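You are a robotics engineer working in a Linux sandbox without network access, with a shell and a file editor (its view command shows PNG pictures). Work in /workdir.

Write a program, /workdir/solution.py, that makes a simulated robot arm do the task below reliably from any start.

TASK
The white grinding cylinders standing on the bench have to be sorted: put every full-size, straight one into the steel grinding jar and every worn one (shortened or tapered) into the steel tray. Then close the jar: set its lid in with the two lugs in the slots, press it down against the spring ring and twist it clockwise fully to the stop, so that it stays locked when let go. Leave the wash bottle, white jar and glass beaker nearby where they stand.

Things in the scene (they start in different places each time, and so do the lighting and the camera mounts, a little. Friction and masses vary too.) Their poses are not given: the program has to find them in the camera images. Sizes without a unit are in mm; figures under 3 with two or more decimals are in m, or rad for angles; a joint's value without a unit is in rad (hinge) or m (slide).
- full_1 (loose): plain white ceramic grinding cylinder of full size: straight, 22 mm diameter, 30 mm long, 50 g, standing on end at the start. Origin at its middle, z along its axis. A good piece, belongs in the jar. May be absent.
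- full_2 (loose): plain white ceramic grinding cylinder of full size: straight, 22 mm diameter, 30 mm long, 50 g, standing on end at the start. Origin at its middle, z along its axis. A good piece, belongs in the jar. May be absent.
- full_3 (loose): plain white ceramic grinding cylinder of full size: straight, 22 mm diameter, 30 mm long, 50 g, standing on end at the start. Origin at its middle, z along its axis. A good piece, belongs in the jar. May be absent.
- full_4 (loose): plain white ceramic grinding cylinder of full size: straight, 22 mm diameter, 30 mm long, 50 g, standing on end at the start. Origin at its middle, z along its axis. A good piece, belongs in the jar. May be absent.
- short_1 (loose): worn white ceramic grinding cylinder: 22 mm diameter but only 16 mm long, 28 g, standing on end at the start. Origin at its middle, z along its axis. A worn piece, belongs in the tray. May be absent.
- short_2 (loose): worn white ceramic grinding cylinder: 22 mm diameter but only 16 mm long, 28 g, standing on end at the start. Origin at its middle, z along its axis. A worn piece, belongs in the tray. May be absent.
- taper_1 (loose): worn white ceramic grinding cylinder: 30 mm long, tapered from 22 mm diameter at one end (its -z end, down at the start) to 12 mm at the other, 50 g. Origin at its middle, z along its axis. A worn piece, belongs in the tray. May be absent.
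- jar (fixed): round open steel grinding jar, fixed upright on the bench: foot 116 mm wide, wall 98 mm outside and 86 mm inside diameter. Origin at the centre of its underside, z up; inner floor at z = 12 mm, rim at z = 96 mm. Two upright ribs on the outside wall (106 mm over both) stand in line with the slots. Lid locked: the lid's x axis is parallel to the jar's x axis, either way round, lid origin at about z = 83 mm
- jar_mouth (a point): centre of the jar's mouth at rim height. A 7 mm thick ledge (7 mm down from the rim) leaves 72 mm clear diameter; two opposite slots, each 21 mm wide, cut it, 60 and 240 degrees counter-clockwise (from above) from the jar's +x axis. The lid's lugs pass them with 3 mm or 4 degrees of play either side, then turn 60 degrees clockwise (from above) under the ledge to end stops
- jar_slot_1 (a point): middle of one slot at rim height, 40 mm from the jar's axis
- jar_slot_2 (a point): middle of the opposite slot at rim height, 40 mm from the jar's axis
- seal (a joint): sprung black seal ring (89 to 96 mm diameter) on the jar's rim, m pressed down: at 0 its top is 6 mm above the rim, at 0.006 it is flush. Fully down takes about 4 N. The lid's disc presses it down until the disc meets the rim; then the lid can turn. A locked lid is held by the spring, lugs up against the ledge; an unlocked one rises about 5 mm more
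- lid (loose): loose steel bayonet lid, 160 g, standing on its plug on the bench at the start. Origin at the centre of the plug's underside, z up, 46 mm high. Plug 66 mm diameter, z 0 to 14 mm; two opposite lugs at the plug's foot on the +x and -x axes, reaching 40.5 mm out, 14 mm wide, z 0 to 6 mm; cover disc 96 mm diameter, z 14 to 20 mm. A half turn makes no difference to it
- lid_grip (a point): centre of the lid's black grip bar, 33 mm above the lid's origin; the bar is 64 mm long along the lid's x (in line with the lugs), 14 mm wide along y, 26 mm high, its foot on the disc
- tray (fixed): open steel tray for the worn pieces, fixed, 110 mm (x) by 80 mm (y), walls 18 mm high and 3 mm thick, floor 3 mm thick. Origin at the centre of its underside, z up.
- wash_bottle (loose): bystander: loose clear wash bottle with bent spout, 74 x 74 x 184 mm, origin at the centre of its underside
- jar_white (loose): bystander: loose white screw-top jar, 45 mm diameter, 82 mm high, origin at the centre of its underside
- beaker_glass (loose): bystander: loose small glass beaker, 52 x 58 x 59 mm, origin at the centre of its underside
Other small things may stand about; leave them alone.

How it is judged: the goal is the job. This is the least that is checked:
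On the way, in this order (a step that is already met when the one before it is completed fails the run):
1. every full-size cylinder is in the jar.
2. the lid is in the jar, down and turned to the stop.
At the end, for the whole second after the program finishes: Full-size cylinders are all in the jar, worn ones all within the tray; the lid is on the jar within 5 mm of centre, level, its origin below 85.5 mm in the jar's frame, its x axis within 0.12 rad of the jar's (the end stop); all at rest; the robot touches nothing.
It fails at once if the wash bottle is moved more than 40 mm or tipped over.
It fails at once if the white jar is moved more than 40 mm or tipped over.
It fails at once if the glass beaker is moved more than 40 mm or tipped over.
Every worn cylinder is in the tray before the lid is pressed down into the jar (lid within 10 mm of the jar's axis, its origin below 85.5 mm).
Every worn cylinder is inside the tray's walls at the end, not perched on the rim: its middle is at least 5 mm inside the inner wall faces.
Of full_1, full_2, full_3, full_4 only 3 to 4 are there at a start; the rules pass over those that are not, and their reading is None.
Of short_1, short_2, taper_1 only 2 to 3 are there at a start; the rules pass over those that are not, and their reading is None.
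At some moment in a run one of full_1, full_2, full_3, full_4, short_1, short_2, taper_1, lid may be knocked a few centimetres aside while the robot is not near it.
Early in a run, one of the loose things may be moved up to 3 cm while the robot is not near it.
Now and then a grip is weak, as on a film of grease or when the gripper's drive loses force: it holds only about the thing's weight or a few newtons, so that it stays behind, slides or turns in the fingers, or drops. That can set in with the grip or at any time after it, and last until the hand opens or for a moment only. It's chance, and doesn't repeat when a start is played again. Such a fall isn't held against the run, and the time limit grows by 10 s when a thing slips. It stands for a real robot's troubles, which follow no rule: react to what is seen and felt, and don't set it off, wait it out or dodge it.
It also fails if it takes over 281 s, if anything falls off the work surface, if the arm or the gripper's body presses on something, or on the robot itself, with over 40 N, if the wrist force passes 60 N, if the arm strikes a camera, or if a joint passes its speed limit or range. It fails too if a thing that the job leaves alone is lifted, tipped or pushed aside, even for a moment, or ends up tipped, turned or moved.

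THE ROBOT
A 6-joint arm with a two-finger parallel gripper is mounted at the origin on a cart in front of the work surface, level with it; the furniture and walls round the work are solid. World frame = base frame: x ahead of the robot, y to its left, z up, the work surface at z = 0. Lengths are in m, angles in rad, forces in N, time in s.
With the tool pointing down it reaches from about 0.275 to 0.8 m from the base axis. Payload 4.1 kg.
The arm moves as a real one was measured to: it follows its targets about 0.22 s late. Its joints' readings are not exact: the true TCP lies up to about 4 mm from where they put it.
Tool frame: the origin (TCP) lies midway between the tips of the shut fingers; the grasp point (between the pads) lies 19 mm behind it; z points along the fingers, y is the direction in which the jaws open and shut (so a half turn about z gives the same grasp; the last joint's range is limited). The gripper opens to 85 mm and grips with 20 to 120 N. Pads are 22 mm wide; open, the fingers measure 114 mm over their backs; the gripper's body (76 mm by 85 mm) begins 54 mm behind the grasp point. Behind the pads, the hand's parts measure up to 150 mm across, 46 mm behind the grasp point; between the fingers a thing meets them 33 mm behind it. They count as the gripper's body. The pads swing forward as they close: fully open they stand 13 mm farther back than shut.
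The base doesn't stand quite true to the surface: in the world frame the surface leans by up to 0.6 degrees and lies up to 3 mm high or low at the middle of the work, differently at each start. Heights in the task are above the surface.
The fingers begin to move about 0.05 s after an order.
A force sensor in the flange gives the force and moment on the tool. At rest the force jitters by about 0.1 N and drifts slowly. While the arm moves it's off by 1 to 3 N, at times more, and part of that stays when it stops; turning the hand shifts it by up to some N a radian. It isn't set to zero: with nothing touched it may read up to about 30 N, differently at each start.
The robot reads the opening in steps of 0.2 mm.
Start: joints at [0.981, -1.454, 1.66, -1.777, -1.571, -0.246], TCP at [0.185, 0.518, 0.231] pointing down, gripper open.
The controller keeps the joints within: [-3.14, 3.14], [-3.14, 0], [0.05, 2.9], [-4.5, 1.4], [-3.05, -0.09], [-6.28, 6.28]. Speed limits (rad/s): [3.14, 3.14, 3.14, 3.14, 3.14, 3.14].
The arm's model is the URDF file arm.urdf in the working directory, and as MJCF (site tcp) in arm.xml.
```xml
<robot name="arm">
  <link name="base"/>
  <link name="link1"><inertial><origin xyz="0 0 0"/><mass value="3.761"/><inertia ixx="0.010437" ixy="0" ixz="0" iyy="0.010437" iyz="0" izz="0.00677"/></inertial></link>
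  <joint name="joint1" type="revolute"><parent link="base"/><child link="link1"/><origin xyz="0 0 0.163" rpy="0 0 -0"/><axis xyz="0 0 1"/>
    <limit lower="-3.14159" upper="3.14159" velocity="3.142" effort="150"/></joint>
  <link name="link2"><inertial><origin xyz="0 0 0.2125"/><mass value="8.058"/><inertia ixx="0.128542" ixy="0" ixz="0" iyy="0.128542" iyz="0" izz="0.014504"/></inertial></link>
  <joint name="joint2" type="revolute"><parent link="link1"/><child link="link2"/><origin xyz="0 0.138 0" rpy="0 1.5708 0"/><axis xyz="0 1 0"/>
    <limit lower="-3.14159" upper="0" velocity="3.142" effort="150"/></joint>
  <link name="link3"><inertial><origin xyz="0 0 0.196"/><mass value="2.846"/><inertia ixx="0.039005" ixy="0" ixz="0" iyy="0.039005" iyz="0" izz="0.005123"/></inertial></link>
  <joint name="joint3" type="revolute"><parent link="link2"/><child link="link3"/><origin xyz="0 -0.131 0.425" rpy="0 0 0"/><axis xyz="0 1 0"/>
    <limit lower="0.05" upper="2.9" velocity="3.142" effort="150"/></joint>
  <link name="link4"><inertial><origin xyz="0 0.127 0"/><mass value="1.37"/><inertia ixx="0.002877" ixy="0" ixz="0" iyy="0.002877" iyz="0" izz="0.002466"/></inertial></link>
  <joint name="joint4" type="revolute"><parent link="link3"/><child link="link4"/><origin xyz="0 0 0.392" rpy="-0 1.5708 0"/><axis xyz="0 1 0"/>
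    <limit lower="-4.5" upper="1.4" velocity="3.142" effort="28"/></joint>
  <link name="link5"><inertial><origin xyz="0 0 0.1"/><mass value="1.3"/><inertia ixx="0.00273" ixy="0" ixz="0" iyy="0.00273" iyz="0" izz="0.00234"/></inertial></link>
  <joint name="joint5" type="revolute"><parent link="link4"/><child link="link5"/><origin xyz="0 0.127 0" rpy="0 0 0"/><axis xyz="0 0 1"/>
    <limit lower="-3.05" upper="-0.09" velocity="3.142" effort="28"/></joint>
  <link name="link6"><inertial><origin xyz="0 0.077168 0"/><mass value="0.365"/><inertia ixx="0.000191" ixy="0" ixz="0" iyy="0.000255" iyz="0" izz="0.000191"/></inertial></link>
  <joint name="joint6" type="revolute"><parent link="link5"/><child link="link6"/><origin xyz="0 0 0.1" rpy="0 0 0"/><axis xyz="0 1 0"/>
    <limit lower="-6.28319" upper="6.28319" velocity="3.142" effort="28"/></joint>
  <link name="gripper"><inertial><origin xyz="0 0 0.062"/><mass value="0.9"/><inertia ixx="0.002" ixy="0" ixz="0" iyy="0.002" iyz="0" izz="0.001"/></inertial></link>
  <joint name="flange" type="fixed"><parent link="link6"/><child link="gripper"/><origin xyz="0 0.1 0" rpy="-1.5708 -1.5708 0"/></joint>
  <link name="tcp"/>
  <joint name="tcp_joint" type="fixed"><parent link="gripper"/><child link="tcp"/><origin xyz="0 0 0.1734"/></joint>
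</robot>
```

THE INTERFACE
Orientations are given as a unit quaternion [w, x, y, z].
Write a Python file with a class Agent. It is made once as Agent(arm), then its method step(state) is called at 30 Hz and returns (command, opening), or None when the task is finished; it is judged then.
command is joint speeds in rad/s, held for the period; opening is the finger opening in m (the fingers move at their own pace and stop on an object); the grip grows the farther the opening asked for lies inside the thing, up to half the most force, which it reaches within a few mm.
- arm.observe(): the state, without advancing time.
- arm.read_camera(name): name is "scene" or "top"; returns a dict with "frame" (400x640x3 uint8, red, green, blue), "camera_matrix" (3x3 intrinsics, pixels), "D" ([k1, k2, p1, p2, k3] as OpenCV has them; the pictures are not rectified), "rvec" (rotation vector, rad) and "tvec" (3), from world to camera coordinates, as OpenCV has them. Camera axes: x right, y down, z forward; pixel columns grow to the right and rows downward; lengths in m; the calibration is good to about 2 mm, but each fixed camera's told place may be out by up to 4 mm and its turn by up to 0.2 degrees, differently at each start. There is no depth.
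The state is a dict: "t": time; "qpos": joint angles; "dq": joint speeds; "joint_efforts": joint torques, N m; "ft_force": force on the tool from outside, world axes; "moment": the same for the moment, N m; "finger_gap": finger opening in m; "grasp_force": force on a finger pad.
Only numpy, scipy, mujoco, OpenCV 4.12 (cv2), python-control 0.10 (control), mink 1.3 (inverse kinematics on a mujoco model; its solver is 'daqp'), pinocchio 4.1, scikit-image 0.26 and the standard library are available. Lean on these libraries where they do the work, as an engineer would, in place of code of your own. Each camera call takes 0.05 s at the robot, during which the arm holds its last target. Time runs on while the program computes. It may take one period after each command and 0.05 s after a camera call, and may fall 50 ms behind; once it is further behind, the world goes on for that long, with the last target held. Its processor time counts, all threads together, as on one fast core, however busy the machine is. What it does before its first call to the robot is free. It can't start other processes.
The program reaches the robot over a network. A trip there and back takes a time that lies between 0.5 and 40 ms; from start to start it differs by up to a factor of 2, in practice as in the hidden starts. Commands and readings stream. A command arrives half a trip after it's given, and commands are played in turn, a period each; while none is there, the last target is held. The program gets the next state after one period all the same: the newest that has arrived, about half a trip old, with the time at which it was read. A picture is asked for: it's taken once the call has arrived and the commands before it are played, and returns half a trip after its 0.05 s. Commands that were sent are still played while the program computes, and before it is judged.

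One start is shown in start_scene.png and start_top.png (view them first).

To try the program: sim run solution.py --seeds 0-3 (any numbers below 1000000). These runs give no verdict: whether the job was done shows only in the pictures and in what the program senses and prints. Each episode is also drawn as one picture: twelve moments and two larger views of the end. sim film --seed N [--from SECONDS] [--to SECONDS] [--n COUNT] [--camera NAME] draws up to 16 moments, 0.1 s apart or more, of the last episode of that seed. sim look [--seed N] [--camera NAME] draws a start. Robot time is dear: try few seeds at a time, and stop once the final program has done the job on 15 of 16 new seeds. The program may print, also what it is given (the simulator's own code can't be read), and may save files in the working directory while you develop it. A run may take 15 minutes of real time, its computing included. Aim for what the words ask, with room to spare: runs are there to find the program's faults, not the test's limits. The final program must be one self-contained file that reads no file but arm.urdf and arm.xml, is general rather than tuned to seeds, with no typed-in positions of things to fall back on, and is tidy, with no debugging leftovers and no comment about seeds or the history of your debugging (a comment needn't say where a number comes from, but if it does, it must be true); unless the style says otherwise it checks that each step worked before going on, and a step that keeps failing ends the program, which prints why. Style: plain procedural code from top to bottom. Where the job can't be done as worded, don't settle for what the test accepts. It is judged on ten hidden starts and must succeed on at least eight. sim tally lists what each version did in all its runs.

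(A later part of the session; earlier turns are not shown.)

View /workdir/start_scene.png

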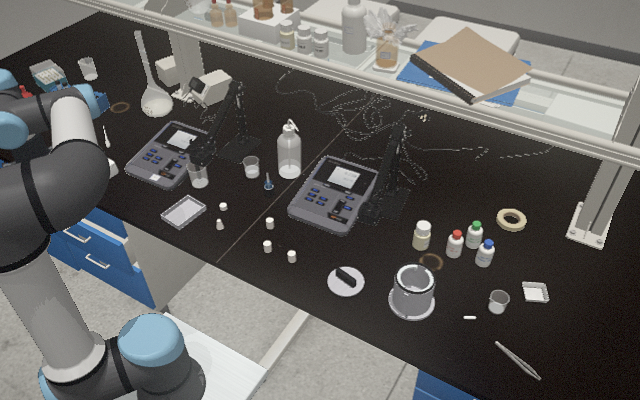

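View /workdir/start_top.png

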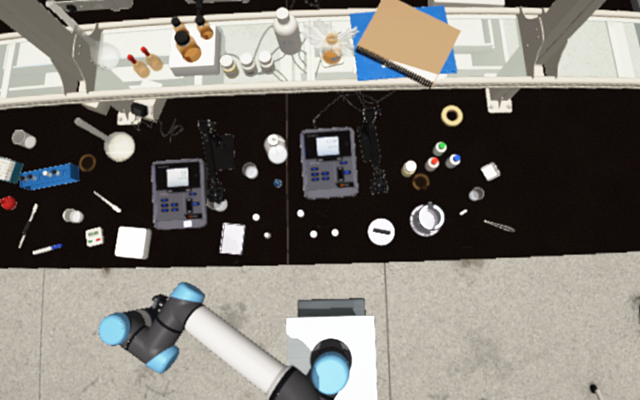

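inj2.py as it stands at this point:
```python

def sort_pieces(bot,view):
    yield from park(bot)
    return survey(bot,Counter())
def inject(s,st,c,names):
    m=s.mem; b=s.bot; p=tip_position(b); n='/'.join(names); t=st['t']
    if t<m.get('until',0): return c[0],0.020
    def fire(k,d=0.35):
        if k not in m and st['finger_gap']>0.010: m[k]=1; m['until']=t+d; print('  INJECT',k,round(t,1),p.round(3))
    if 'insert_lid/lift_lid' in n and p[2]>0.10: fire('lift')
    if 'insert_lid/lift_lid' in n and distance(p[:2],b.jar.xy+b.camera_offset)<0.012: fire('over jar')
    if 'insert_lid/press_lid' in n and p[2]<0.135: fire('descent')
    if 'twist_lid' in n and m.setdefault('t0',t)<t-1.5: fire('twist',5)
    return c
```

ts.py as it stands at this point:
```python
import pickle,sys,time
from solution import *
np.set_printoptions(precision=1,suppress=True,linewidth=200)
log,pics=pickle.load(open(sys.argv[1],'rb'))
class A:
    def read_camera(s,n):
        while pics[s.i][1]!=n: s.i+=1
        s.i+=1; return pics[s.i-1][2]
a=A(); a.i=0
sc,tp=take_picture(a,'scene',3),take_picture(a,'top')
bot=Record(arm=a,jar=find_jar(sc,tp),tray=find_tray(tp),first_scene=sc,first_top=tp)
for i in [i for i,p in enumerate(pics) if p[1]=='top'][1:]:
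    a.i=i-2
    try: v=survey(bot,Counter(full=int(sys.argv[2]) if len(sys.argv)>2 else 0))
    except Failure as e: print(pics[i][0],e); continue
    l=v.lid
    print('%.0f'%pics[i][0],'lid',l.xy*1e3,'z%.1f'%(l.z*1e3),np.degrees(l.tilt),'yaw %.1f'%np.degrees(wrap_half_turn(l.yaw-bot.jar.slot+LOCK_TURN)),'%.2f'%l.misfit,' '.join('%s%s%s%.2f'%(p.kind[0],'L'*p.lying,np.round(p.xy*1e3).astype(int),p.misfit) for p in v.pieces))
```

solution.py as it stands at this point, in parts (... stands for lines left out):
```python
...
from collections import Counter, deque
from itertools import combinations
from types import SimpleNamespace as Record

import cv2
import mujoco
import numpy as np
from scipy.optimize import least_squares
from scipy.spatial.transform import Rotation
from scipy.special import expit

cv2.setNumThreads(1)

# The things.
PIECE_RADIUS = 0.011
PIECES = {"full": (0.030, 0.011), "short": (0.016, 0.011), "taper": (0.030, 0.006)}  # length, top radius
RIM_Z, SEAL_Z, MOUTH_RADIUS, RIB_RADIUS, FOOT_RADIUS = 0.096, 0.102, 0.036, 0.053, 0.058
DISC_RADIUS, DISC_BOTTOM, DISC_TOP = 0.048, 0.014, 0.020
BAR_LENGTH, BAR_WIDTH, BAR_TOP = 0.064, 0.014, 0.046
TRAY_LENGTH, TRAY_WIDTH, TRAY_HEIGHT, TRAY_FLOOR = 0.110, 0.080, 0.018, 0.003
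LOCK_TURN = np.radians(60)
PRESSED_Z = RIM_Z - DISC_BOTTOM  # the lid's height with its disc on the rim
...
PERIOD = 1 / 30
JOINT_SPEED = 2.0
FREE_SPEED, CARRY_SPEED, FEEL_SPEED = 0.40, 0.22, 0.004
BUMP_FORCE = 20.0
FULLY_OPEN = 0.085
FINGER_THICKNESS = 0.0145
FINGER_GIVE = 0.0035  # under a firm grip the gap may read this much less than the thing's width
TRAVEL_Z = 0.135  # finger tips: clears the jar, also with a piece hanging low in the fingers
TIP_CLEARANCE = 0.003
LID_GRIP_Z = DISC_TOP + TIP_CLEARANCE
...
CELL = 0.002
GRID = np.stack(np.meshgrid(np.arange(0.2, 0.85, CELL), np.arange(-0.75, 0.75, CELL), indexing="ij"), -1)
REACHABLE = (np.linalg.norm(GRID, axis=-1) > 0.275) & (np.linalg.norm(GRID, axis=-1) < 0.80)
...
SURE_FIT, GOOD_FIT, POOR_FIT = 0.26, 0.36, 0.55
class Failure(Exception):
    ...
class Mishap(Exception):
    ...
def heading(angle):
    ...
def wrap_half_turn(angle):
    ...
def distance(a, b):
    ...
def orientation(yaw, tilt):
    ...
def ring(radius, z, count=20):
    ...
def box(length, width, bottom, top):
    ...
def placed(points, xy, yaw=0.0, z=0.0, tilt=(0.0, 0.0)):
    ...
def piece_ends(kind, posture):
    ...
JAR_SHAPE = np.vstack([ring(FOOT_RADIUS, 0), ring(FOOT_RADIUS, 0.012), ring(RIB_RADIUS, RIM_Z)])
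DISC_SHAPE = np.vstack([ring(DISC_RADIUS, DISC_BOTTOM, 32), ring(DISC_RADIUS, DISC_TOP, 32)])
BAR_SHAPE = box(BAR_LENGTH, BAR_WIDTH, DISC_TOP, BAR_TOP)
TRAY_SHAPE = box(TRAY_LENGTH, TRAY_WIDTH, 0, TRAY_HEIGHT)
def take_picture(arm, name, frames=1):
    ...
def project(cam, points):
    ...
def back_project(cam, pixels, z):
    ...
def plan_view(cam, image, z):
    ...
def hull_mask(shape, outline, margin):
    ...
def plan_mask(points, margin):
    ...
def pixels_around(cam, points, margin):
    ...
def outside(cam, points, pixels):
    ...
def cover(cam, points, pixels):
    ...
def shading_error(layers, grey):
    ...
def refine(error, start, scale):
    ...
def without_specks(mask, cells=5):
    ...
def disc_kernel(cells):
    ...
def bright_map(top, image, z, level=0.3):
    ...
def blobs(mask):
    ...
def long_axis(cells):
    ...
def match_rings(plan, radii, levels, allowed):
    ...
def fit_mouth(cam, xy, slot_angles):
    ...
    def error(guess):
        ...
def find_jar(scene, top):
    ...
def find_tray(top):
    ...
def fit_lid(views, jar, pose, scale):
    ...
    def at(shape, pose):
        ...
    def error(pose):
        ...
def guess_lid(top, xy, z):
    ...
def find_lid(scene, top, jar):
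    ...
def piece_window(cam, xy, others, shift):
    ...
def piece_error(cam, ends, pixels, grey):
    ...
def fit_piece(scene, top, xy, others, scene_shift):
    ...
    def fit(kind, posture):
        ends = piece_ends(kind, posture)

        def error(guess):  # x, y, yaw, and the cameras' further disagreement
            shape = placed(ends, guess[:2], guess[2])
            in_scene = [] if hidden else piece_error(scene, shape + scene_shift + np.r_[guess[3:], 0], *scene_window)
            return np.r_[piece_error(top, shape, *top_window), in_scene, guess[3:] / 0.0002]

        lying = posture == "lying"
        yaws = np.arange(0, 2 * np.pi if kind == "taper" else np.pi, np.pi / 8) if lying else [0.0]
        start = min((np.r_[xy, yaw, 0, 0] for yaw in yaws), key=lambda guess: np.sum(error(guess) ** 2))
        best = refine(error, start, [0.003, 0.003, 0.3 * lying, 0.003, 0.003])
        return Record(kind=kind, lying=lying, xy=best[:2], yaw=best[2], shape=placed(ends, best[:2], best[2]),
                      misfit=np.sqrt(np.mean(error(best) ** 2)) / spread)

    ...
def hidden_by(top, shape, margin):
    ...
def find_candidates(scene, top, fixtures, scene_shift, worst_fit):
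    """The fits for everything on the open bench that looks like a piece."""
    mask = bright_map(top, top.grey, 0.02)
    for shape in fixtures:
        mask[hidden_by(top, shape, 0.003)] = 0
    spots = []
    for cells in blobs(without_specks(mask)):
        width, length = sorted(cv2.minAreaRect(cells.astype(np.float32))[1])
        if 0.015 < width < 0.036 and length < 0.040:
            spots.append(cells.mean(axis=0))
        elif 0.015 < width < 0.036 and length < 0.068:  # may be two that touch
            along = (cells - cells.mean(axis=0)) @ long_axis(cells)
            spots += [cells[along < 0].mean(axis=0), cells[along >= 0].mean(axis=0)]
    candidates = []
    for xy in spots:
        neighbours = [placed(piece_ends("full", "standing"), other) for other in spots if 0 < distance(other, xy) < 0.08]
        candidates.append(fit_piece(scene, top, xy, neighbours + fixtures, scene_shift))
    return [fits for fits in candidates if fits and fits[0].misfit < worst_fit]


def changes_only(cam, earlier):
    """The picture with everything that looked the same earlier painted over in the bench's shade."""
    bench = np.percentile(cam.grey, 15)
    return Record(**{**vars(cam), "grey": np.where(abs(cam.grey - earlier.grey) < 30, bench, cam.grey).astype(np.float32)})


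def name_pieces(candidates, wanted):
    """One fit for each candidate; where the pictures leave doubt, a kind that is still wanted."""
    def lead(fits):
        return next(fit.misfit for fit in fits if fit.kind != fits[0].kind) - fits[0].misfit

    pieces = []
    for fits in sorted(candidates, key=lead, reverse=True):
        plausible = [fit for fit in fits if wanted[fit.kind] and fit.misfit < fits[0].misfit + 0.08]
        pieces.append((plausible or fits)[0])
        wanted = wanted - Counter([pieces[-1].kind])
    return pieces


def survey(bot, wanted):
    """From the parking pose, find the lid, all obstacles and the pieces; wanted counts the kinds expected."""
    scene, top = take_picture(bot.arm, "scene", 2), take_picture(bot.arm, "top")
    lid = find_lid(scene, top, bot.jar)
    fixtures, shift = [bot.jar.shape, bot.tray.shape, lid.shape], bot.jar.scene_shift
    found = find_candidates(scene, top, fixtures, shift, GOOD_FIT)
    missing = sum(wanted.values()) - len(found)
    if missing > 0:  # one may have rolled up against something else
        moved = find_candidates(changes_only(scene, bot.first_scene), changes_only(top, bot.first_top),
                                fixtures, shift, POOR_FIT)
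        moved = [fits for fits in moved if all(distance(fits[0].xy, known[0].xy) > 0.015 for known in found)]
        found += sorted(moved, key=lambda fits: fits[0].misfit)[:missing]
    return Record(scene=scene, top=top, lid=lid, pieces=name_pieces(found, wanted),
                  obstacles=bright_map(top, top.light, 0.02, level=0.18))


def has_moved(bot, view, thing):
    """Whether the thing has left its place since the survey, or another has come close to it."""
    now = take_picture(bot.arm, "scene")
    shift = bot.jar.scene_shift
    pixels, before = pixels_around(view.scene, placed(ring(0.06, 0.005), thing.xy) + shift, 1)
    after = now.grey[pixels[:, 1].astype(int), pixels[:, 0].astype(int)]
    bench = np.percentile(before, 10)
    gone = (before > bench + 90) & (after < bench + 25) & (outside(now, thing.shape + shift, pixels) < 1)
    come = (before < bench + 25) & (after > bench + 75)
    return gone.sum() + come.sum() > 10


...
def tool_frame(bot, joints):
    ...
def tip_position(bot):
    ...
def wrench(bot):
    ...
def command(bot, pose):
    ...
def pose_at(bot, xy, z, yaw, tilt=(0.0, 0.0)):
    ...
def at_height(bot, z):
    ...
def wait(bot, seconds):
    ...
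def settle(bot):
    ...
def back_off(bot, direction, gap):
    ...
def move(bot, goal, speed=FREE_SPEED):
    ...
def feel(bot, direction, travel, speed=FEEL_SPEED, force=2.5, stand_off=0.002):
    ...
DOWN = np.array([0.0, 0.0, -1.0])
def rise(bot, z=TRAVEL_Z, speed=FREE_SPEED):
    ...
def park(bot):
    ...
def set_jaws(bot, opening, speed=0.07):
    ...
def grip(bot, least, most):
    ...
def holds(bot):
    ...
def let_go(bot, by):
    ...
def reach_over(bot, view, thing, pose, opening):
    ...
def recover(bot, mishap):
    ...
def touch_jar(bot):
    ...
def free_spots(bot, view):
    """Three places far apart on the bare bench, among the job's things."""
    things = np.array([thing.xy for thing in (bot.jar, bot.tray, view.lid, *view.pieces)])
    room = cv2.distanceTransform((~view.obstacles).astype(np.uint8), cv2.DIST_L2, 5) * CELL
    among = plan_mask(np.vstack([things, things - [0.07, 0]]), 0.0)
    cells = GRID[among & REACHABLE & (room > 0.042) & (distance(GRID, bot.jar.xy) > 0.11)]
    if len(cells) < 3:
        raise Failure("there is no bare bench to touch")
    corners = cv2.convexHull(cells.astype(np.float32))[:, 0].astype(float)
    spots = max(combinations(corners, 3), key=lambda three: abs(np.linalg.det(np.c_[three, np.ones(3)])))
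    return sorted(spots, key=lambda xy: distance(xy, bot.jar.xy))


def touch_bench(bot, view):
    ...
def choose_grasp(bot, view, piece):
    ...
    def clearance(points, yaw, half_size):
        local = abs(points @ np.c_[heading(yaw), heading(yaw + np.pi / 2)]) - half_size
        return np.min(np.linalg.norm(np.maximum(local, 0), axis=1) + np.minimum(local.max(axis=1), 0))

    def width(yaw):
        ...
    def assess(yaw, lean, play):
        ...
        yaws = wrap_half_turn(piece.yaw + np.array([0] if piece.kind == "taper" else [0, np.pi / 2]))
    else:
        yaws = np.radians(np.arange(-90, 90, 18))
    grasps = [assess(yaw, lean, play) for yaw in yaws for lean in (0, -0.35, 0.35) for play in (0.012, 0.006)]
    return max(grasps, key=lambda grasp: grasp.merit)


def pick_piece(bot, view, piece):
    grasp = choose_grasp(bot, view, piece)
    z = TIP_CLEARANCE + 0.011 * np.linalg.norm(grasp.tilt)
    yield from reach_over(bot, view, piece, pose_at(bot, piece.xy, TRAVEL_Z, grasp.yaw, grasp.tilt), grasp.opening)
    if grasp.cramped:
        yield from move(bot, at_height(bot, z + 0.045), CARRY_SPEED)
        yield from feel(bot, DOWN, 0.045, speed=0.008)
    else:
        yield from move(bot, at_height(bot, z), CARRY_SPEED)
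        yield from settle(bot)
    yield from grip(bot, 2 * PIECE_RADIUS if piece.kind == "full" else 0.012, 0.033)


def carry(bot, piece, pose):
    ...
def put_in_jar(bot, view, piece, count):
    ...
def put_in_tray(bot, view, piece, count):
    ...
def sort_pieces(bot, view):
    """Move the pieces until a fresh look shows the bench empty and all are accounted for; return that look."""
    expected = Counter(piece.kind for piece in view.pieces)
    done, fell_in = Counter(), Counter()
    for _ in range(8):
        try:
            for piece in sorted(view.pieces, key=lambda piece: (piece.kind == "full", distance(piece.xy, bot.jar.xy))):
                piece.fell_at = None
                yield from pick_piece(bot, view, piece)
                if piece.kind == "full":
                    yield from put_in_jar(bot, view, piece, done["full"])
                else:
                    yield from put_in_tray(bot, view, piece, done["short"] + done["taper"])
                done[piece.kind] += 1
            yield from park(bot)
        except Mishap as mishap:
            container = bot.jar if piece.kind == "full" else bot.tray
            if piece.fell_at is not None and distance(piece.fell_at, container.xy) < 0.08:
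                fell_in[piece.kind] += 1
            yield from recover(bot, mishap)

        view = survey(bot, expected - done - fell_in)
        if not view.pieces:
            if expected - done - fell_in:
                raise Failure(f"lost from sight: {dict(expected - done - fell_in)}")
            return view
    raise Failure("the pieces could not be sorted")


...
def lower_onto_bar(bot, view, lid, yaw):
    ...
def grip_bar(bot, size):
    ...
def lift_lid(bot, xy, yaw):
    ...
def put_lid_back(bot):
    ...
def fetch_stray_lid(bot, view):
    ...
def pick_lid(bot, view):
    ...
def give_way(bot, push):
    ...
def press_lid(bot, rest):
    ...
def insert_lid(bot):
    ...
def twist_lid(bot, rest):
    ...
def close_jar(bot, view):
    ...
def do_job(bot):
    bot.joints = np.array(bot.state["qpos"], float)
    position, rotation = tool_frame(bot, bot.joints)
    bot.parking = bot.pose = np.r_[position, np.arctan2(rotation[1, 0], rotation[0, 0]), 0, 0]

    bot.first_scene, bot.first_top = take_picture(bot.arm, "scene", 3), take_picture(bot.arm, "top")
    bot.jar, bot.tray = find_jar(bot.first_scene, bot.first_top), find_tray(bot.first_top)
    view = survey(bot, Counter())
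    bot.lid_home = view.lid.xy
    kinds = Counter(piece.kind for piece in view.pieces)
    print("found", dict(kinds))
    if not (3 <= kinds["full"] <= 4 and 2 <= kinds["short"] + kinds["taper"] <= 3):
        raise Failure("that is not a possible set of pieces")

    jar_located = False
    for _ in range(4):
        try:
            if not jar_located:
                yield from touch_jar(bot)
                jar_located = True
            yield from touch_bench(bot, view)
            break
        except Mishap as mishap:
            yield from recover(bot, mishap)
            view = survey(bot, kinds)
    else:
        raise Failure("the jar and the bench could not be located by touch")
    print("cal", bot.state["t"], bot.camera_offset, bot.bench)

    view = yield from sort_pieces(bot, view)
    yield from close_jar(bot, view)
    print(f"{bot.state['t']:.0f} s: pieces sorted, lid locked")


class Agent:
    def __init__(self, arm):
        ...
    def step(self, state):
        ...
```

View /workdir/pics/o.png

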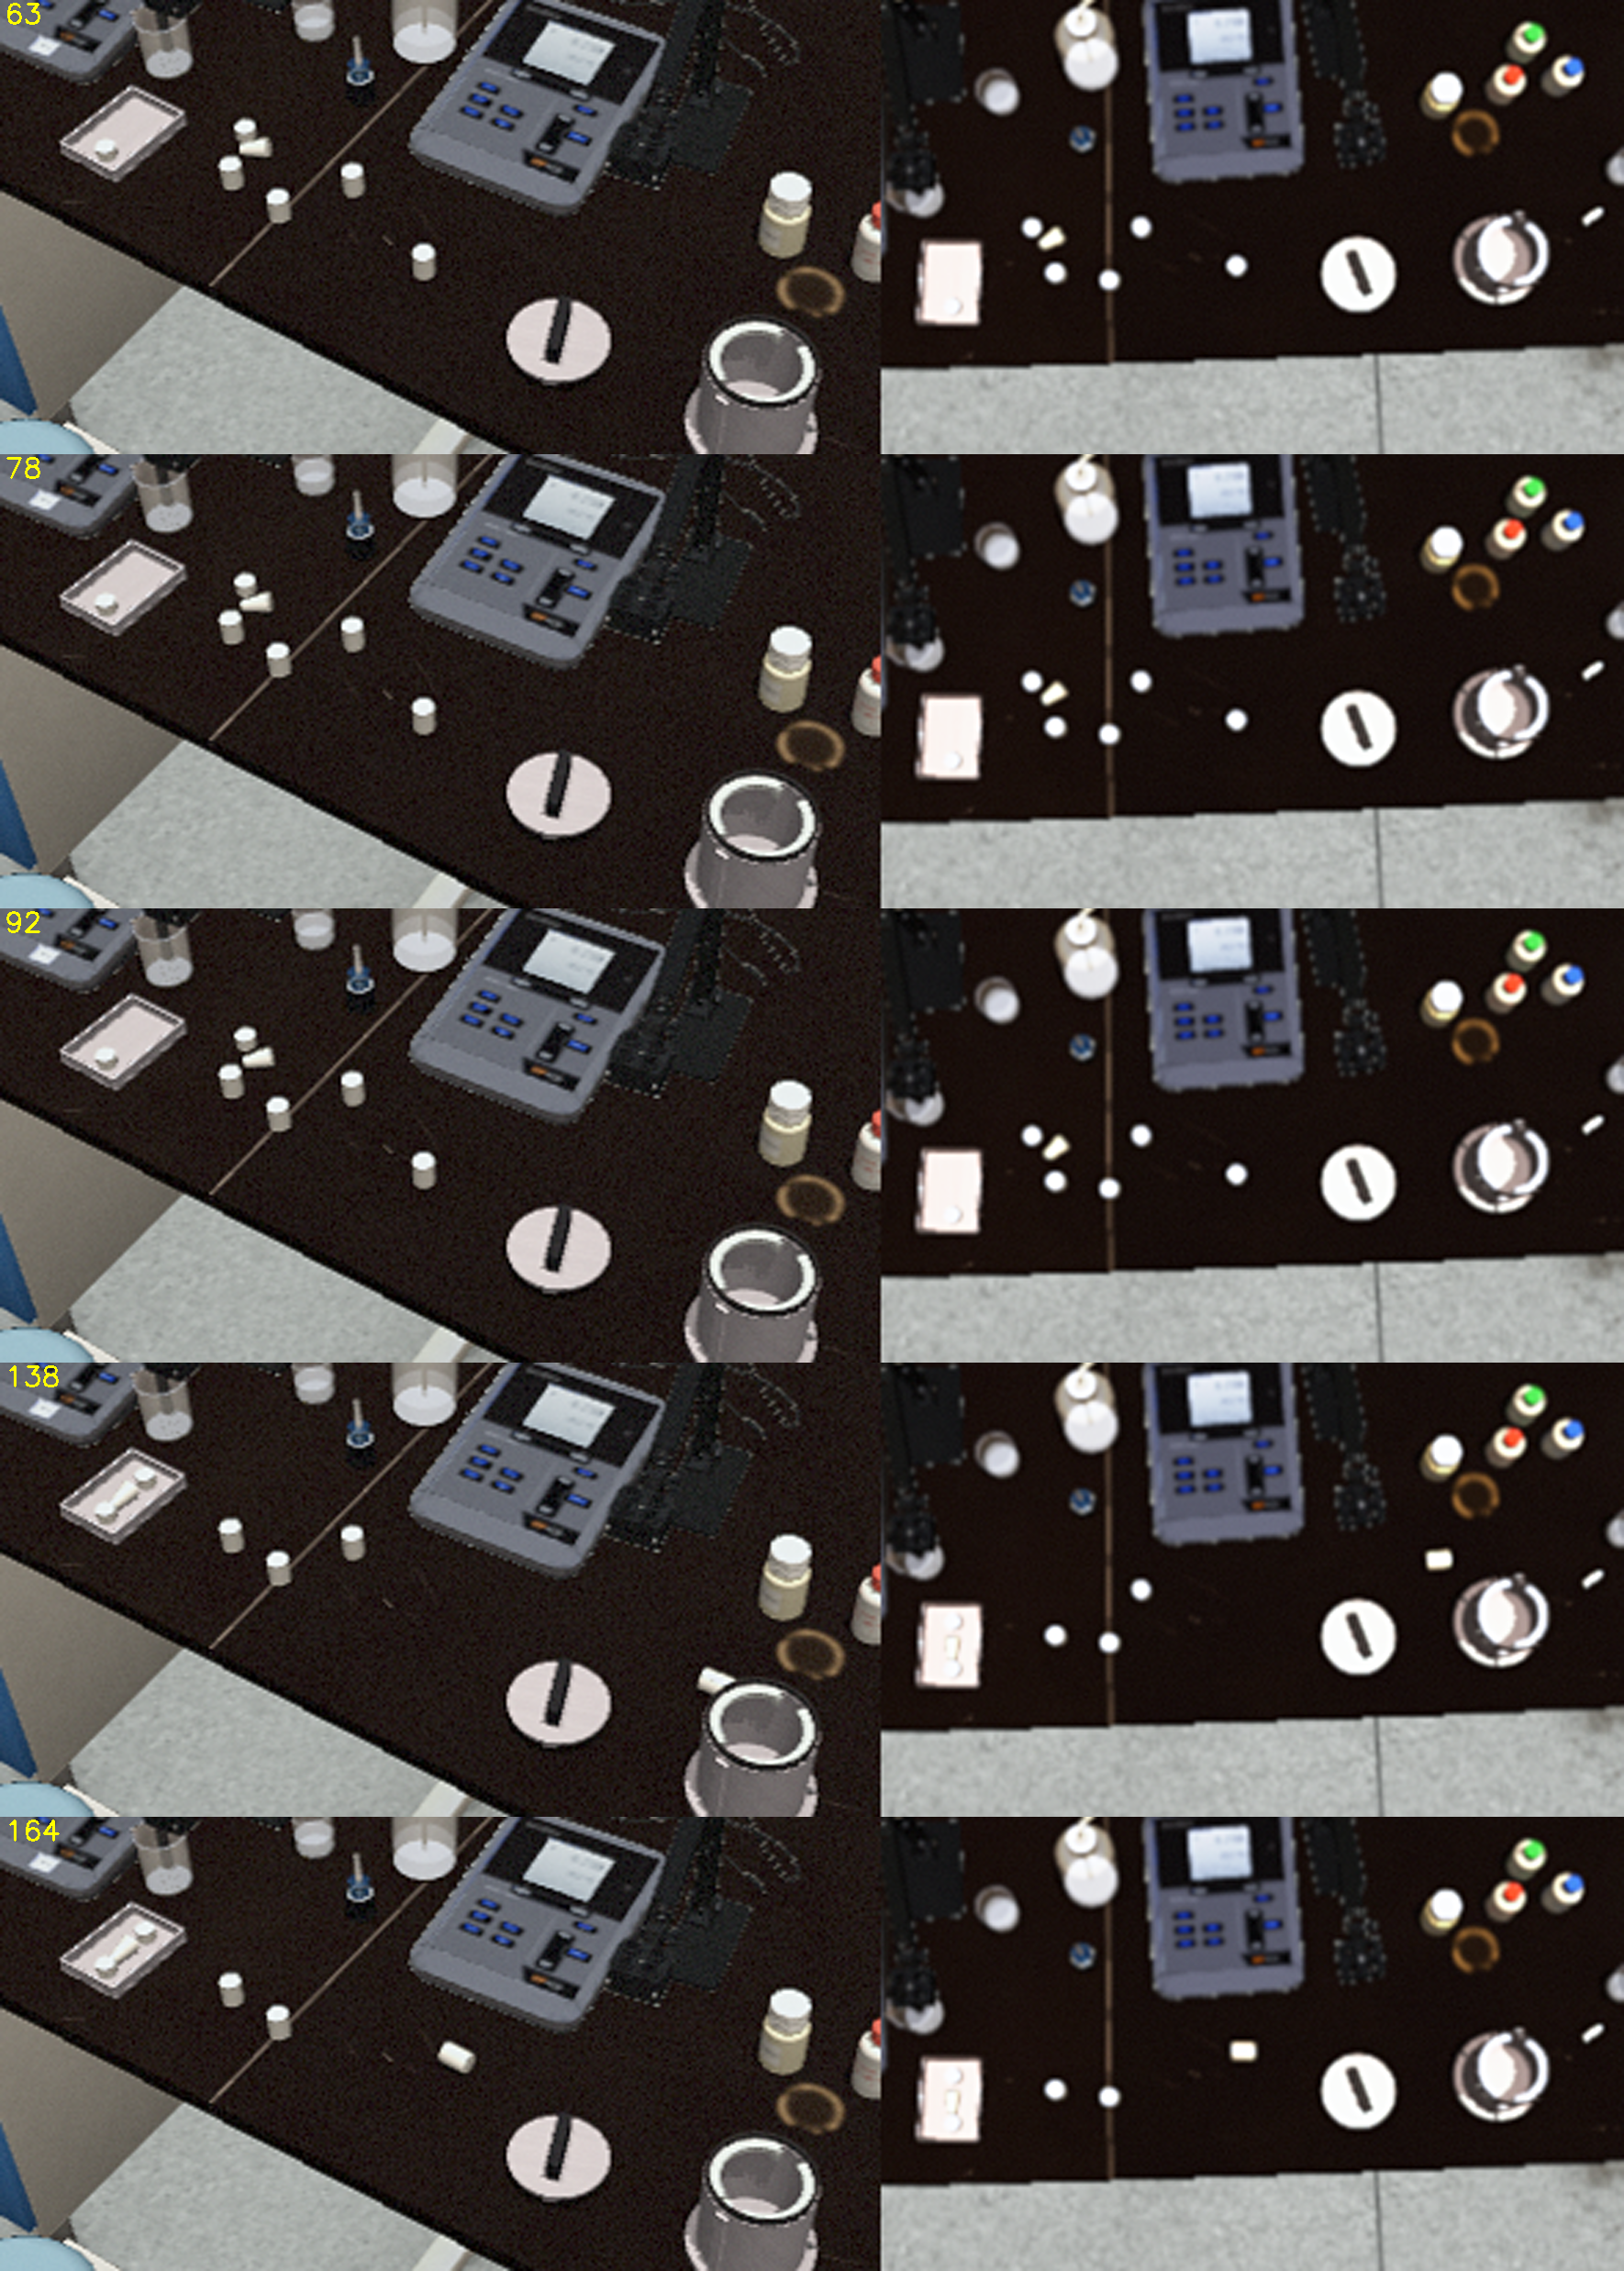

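```bash
cd /workdir; python3 - <<'E'
s=open('solution.py').read()
def rep(a,b):
    global s
    assert s.count(a)==1,a
    s=s.replace(a,b)
def swap(start,end,new):
    global s
    i=s.index(start); j=s.index(end,i); s=s[:i]+new+s[j:]
rep("import least_squares","import least_squares, linear_sum_assignment")
swap("    candidates = []\n","def changes_only",'''    shapes = [placed(piece_ends("full", "standing"), xy) for xy in spots]
    neighbours = [[k for k, other in enumerate(spots) if 0 < distance(other, xy) < 0.06] for xy in spots]
    candidates = [[] for _ in spots]
    # Pieces that crowd each other are fitted again once their neighbours' shapes are known.
    for i in [*range(len(spots)), *(i for i in range(len(spots)) if neighbours[i])]:
        candidates[i] = fit_piece(scene, top, spots[i], [shapes[k] for k in neighbours[i]] + fixtures, scene_shift)
        if candidates[i]:
            shapes[i] = candidates[i][0].shape
    return [fits for fits in candidates if fits and fits[0].misfit < worst_fit]


''')
swap("def name_pieces","def survey",'''def name_pieces(candidates, wanted):
    """One fit for each candidate, sharing out the kinds that are still wanted as well as possible."""
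    pieces = [fits[0] for fits in candidates]
    options = [[next(fit for fit in fits if fit.kind == kind) for kind in wanted.elements()] for fits in candidates]
    if candidates and wanted:
        for i, k in zip(*linear_sum_assignment([[fit.misfit for fit in row] for row in options])):
            pieces[i] = options[i][k]
    return pieces


''')
rep('''        moved = [fits for fits in moved if all(distance(fits[0].xy, known[0].xy) > 0.015 for known in found)]
''','''        moved = [fits for fits in moved if bot.work_area[distance(GRID, fits[0].xy) < CELL].any()
                 and all(distance(fits[0].xy, known[0].xy) > 0.015 for known in found)]
''')
rep('''    bot.lid_home = view.lid.xy
''','''    bot.lid_home = view.lid.xy
    bot.work_area = plan_mask(places_of_things(bot, view), 0.11)
''')
rep('''    things = np.array([thing.xy for thing in (bot.jar, bot.tray, view.lid, *view.pieces)])
''','''    things = places_of_things(bot, view)
''')
rep('''def has_moved(''','''def places_of_things(bot, view):
    return np.array([thing.xy for thing in (bot.jar, bot.tray, view.lid, *view.pieces)])


def has_moved(''')
rep('''        local = abs(points @ np.c_[heading(yaw), heading(yaw + np.pi / 2)]) - half_size
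        return np.min(np.linalg.norm(np.maximum(local, 0), axis=1) + np.minimum(local.max(axis=1), 0))
''','''        """Distance from a rectangle to the nearest point, or minus the size of the overlap."""
        local = abs(points @ np.c_[heading(yaw), heading(yaw + np.pi / 2)]) - half_size
        gaps = np.linalg.norm(np.maximum(local, 0), axis=1)
        return gaps.min() - CELL * np.sqrt(np.count_nonzero(gaps == 0))
''')
rep('''def pick_piece(bot, view, piece):
    grasp = choose_grasp(bot, view, piece)
''','''def next_piece(bot, view):
    """The piece to take next and its grasp: worn ones first, but those with room before cramped ones."""
    options = []
    for piece in sorted(view.pieces, key=lambda piece: (piece.kind == "full", distance(piece.xy, bot.jar.xy))):
        grasp = choose_grasp(bot, view, piece)
        if not grasp.cramped:
            return piece, grasp
        options.append((piece, grasp))
    return max(options, key=lambda option: option[1].merit)


def pick_piece(bot, view, piece, grasp):
''')
rep('''            for piece in sorted(view.pieces, key=lambda piece: (piece.kind == "full", distance(piece.xy, bot.jar.xy))):
                piece.fell_at = None
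                yield from pick_piece(bot, view, piece)
''','''            while view.pieces:
                piece, grasp = next_piece(bot, view)
                yield from pick_piece(bot, view, piece, grasp)
''')
rep('''                done[piece.kind] += 1
''','''                done[piece.kind] += 1
                view.pieces = [other for other in view.pieces if other is not piece]
                view.obstacles &= ~hidden_by(view.top, piece.shape, 0.006)
''')
rep("misfit=np.sqrt(np.mean(error(best) ** 2)) / spread)","misfit=np.sqrt(np.mean(error(best) ** 2)) / spread, fell_at=None)")
rep("survey(bot, expected - done - fell_in)","survey(bot, expected - done)")
rep('''    done, fell_in = Counter(), Counter()
    for _ in range(8):
''','''    done, fell_in = Counter(), Counter()
    for _ in range(8):
''')
open('solution.py','w').write(s)
E
sed -i 's/Counter(full=int(sys.argv\[2\]) if len(sys.argv)>2 else 0)/Counter(eval(sys.argv[2]) if len(sys.argv)>2 else {})/; s/^for i in \[i for/a.i=4; bot.work_area=plan_mask(places_of_things(bot,survey(bot,Counter())),0.11)\nfor i in [i for/' ts.py
cat >> ts.py <<'E'
    if v.pieces:
        p,g=next_piece(bot,v); print('     next',p.kind,p.xy*1e3,round(np.degrees(g.yaw)),g.tilt,round(g.opening*1e3),g.cramped)
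E
python3 ts.py logs/j460_373.pkl;  python3 ts.py logs/j460_373.pkl "dict(full=4,short=1,taper=1)"; python3 ts.py logs/j441_198.pkl "dict(full=4,short=2,taper=1)"; python3 ts.py logs/j449_191.pkl "dict(full=5)"
cat > inj3.py <<'E'

def sort_pieces(bot,view):
    yield from park(bot)
    return survey(bot,Counter())
_ins=insert_lid
_cnt=[0]
def insert_lid(bot):
    _cnt[0]+=1; s0=bot.jar.slot
    bot.jar.slot+= {1:0.7,2:0.115}.get(_cnt[0],0)
    try: r=yield from _ins(bot)
    finally: bot.jar.slot=s0
    return r
def inject(s,st,c,names):
    m=s.mem; b=s.bot; p=tip_position(b); n='/'.join(names); t=st['t']
    if t<m.get('until',0): return c[0],0.020
    def fire(k,d=0.35):
        if k not in m and st['finger_gap']>0.010: m[k]=1; m['until']=t+d; print('  INJECT',k,round(t,1),p.round(3))
    if 'insert_lid/lift_lid' in n and distance(p[:2],b.jar.xy+b.camera_offset)<(0.045 if b.jar.xy[1]<-0.3 else 0.02): fire('over jar')
    return c
E
cat solution.py devtail.py inj3.py > dev3.py; sim run dev3.py --seeds 9-10
```

```text
0 lid [ 446.6 -183.9] z0.0 [0. 0.] yaw -83.5 0.25 f[451 148]0.21 s[455  59]0.17 f[464 -22]0.17 f[463 221]0.17 f[521 105]0.15 s[527 254]0.16 t[529 174]0.26
     next short [454.9  58.9] 0 [0. 0.] 46 False
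63 lid [ 446.6 -183.9] z0.0 [0. 0.] yaw -83.5 0.25 f[451 148]0.20 f[464 -22]0.17 f[463 221]0.17 tL[509 228]0.16 f[521 105]0.15 s[527 254]0.16
     next short [526.8 253.8] 54 [-0.  0.] 46 False
78 lid [ 446.6 -183.9] z0.0 [0. 0.] yaw -83.5 0.25 f[451 148]0.21 f[464 -22]0.17 f[463 221]0.17 tL[508 226]0.16 f[521 105]0.15 s[527 254]0.19
     next short [527.  253.7] 54 [-0.  0.] 46 False
92 lid [ 446.6 -183.9] z0.0 [0. 0.] yaw -83.5 0.25 f[451 148]0.21 f[465 -22]0.17 f[463 221]0.17 tL[508 223]0.17 f[521 105]0.15 s[527 254]0.19
     next short [527.  253.7] 54 [-0.  0.] 46 False
138 lid [ 446.6 -183.9] z0.0 [0. 0.] yaw -83.5 0.25 f[451 148]0.20 f[463 221]0.17 f[521 105]0.15 fL[ 548 -300]0.17
     next full [ 547.9 -300.4] -89 [-0.3 -0. ] 46 False
164 lid [ 446.6 -183.9] z0.0 [0. 0.] yaw -83.5 0.25 f[451 148]0.20 f[463 221]0.17 fL[507 -32]0.19
     next full [507.2 -32.4] -3 [0. 0.] 54 False
209 lid [ 446.6 -183.9] z0.0 [0. 0.] yaw -83.5 0.25 
0 lid [ 446.6 -183.9] z0.0 [0. 0.] yaw -83.5 0.25 f[451 148]0.21 s[455  59]0.17 f[464 -22]0.17 f[463 221]0.17 f[521 105]0.15 s[527 254]0.16 t[529 174]0.26
     next short [454.9  58.9] 0 [0. 0.] 46 False
63 lid [ 446.6 -183.9] z0.0 [0. 0.] yaw -83.5 0.25 f[451 148]0.20 f[464 -22]0.17 f[463 221]0.17 tL[509 228]0.16 f[521 105]0.15 s[527 254]0.16
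     next short [526.8 253.8] 54 [-0.  0.] 46 False
78 lid [ 446.6 -183.9] z0.0 [0. 0.] yaw -83.5 0.25 f[451 148]0.21 f[464 -22]0.17 f[463 221]0.17 tL[508 226]0.16 f[521 105]0.15 s[527 254]0.19
     next short [527.  253.7] 54 [-0.  0.] 46 False
92 lid [ 446.6 -183.9] z0.0 [0. 0.] yaw -83.5 0.25 f[451 148]0.21 f[465 -22]0.17 f[463 221]0.17 tL[508 223]0.17 f[521 105]0.15 s[527 254]0.19
     next short [527.  253.7] 54 [-0.  0.] 46 False
138 lid [ 446.6 -183.9] z0.0 [0. 0.] yaw -83.5 0.25 f[451 148]0.20 f[463 221]0.17 f[521 105]0.15 fL[ 548 -300]0.17
     next full [ 547.9 -300.4] -89 [-0.3 -0. ] 46 False
164 lid [ 446.6 -183.9] z0.0 [0. 0.] yaw -83.5 0.25 f[451 148]0.20 f[463 221]0.17 fL[507 -32]0.19
     next full [507.2 -32.4] -3 [0. 0.] 54 False
209 lid [ 446.6 -183.9] z0.0 [0. 0.] yaw -83.5 0.25 
0 lid [ 502.1 -372.3] z0.0 [0. 0.] yaw -14.2 0.22 f[452  61]0.14 f[450 134]0.20 f[458 218]0.15 s[467 -25]0.15 s[532 101]0.15 t[528 269]0.16 f[541 179]0.14
     next short [467.4 -25.1] 0 [0. 0.] 46 False
48 lid [ 502.1 -372.3] z0.0 [0. 0.] yaw -14.2 0.22 s[413 222]0.14 f[452  61]0.13 f[464 195]0.13 f[458 218]0.14 s[532 101]0.15 t[528 269]0.16 f[541 179]0.14
     next short [531.6 101.4] 0 [0. 0.] 46 False
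99 lid [ 502.1 -372.3] z0.0 [0. 0.] yaw -14.2 0.22 f[464 195]0.13 f[458 218]0.14 f[541 179]0.14 fL[ 546 -127]0.15
     next full [ 546.5 -127.4] 0 [-0.  0.] 54 False
123 lid [ 502.1 -372.3] z0.0 [0. 0.] yaw -14.1 0.22 f[464 195]0.13 f[458 218]0.14 fL[511  62]0.16
     next full [510.7  62.2] -14 [0. 0.] 54 False
168 lid [ 502.1 -372.3] z0.0 [0. 0.] yaw -14.2 0.22 
0 lid [ 478.6 -375.1] z0.0 [0. 0.] yaw 32.9 0.23 f[451 226]0.33 f[458 -19]0.19 f[461  50]0.18 s[461 145]0.23 f[529 177]0.19 f[531 261]0.17
     next short [460.8 145.2] 0 [0. 0.] 46 False
65 lid [ 478.6 -375.1] z0.0 [0. 0.] yaw 32.8 0.23 f[449  -3]0.17 f[461  50]0.18 f[529 177]0.19 f[531 261]0.18
     next full [449.  -3.] 36 [-0.  0.] 46 False
114 lid [ 478.6 -375.1] z0.0 [0. 0.] yaw 32.8 0.23 
150 lid [ 448.3 -191.8] z85.3 [-2.8  2.2] yaw -0.9 0.29 
seed 9: ran (122.03 s, 3.58 s of it while the program computed)
  peaks (forces smoothed over 0.04 s; joint_speed as a share of its limit): {'wrist_N': 12.19, 'joint_speed': 0.58}
  printed:
    found {'short': 2, 'full': 4, 'taper': 1}
    cal 39.4083 [-0.00552741 -0.00401467] [ 0.0037742  -0.00667033 -0.00357856]
    lid [-0.09106938  0.20815842] 0.0 [0. 0.] 0.22765385807824587 50.129547854027734
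      INJECT over jar 55.5 [ 0.471 -0.325  0.152]
    56 s: the lid slipped from the fingers
    lid [-0.00532172  0.01157165] 0.10110689036560407 [0.27724898 0.14975165] 0.45645067718332016 -84.14580501439013
    lid [-0.03772618  0.16436478] 0.0 [0. 0.] 0.2231179089995749 -84.53930376492524
    pressed 0.0824348847008669
    stop True -1.6598599522976893
    lid [ 0.00024407 -0.00072344] 0.08347423810305084 [-0.00063824 -0.01108965] 0.33754358784679245 0.9823058845579881
    120 s: pieces sorted, lid locked
    /workdir/logs/j494_360.pkl
seed 10: ran (142.25 s, 5.39 s of it while the program computed)
  peaks (forces smoothed over 0.04 s; joint_speed as a share of its limit): {'wrist_N': 13.24, 'joint_speed': 0.63}
  printed:
    found {'short': 2, 'full': 3, 'taper': 1}
    27 s: something has moved since the last look
    cal 54.075 [-0.00085175 -0.00500765] [ 0.00618654 -0.00656543  0.00358486]
    lid [ 0.02635576 -0.1816805 ] 0.0 [0. 0.] 0.1837175803074225 65.02171888125801
      INJECT over jar 71.0 [ 0.457 -0.219  0.152]
    72 s: the lid slipped from the fingers
    lid [-0.00063817 -0.00297565] 0.09718735424470469 [-0.00048564  0.01534115] 0.31026666045481 -78.64951847062089
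    lid [ 0.02659602 -0.18078037] 0.0 [0. 0.] 0.21981542560617512 -78.34113056115991
    122 s: the lid stands on the ledge, trying beside
    124 s: the lid stands on the ledge, trying beside
    pressed 0.08202472551493381
    stop True -2.0196143913873312
    lid [-0.00122766 -0.00167011] 0.0857194880881654 [-0.06724643  0.02507392] 0.301450101247966 -2.7198993317994886
    140 s: pieces sorted, lid locked
    /workdir/logs/j455_197.pkl
seed 9 drawn, picture: /workdir/pics/film_27_9.png
seed 10 drawn, picture: /workdir/pics/film_27_10.png
2 run
```

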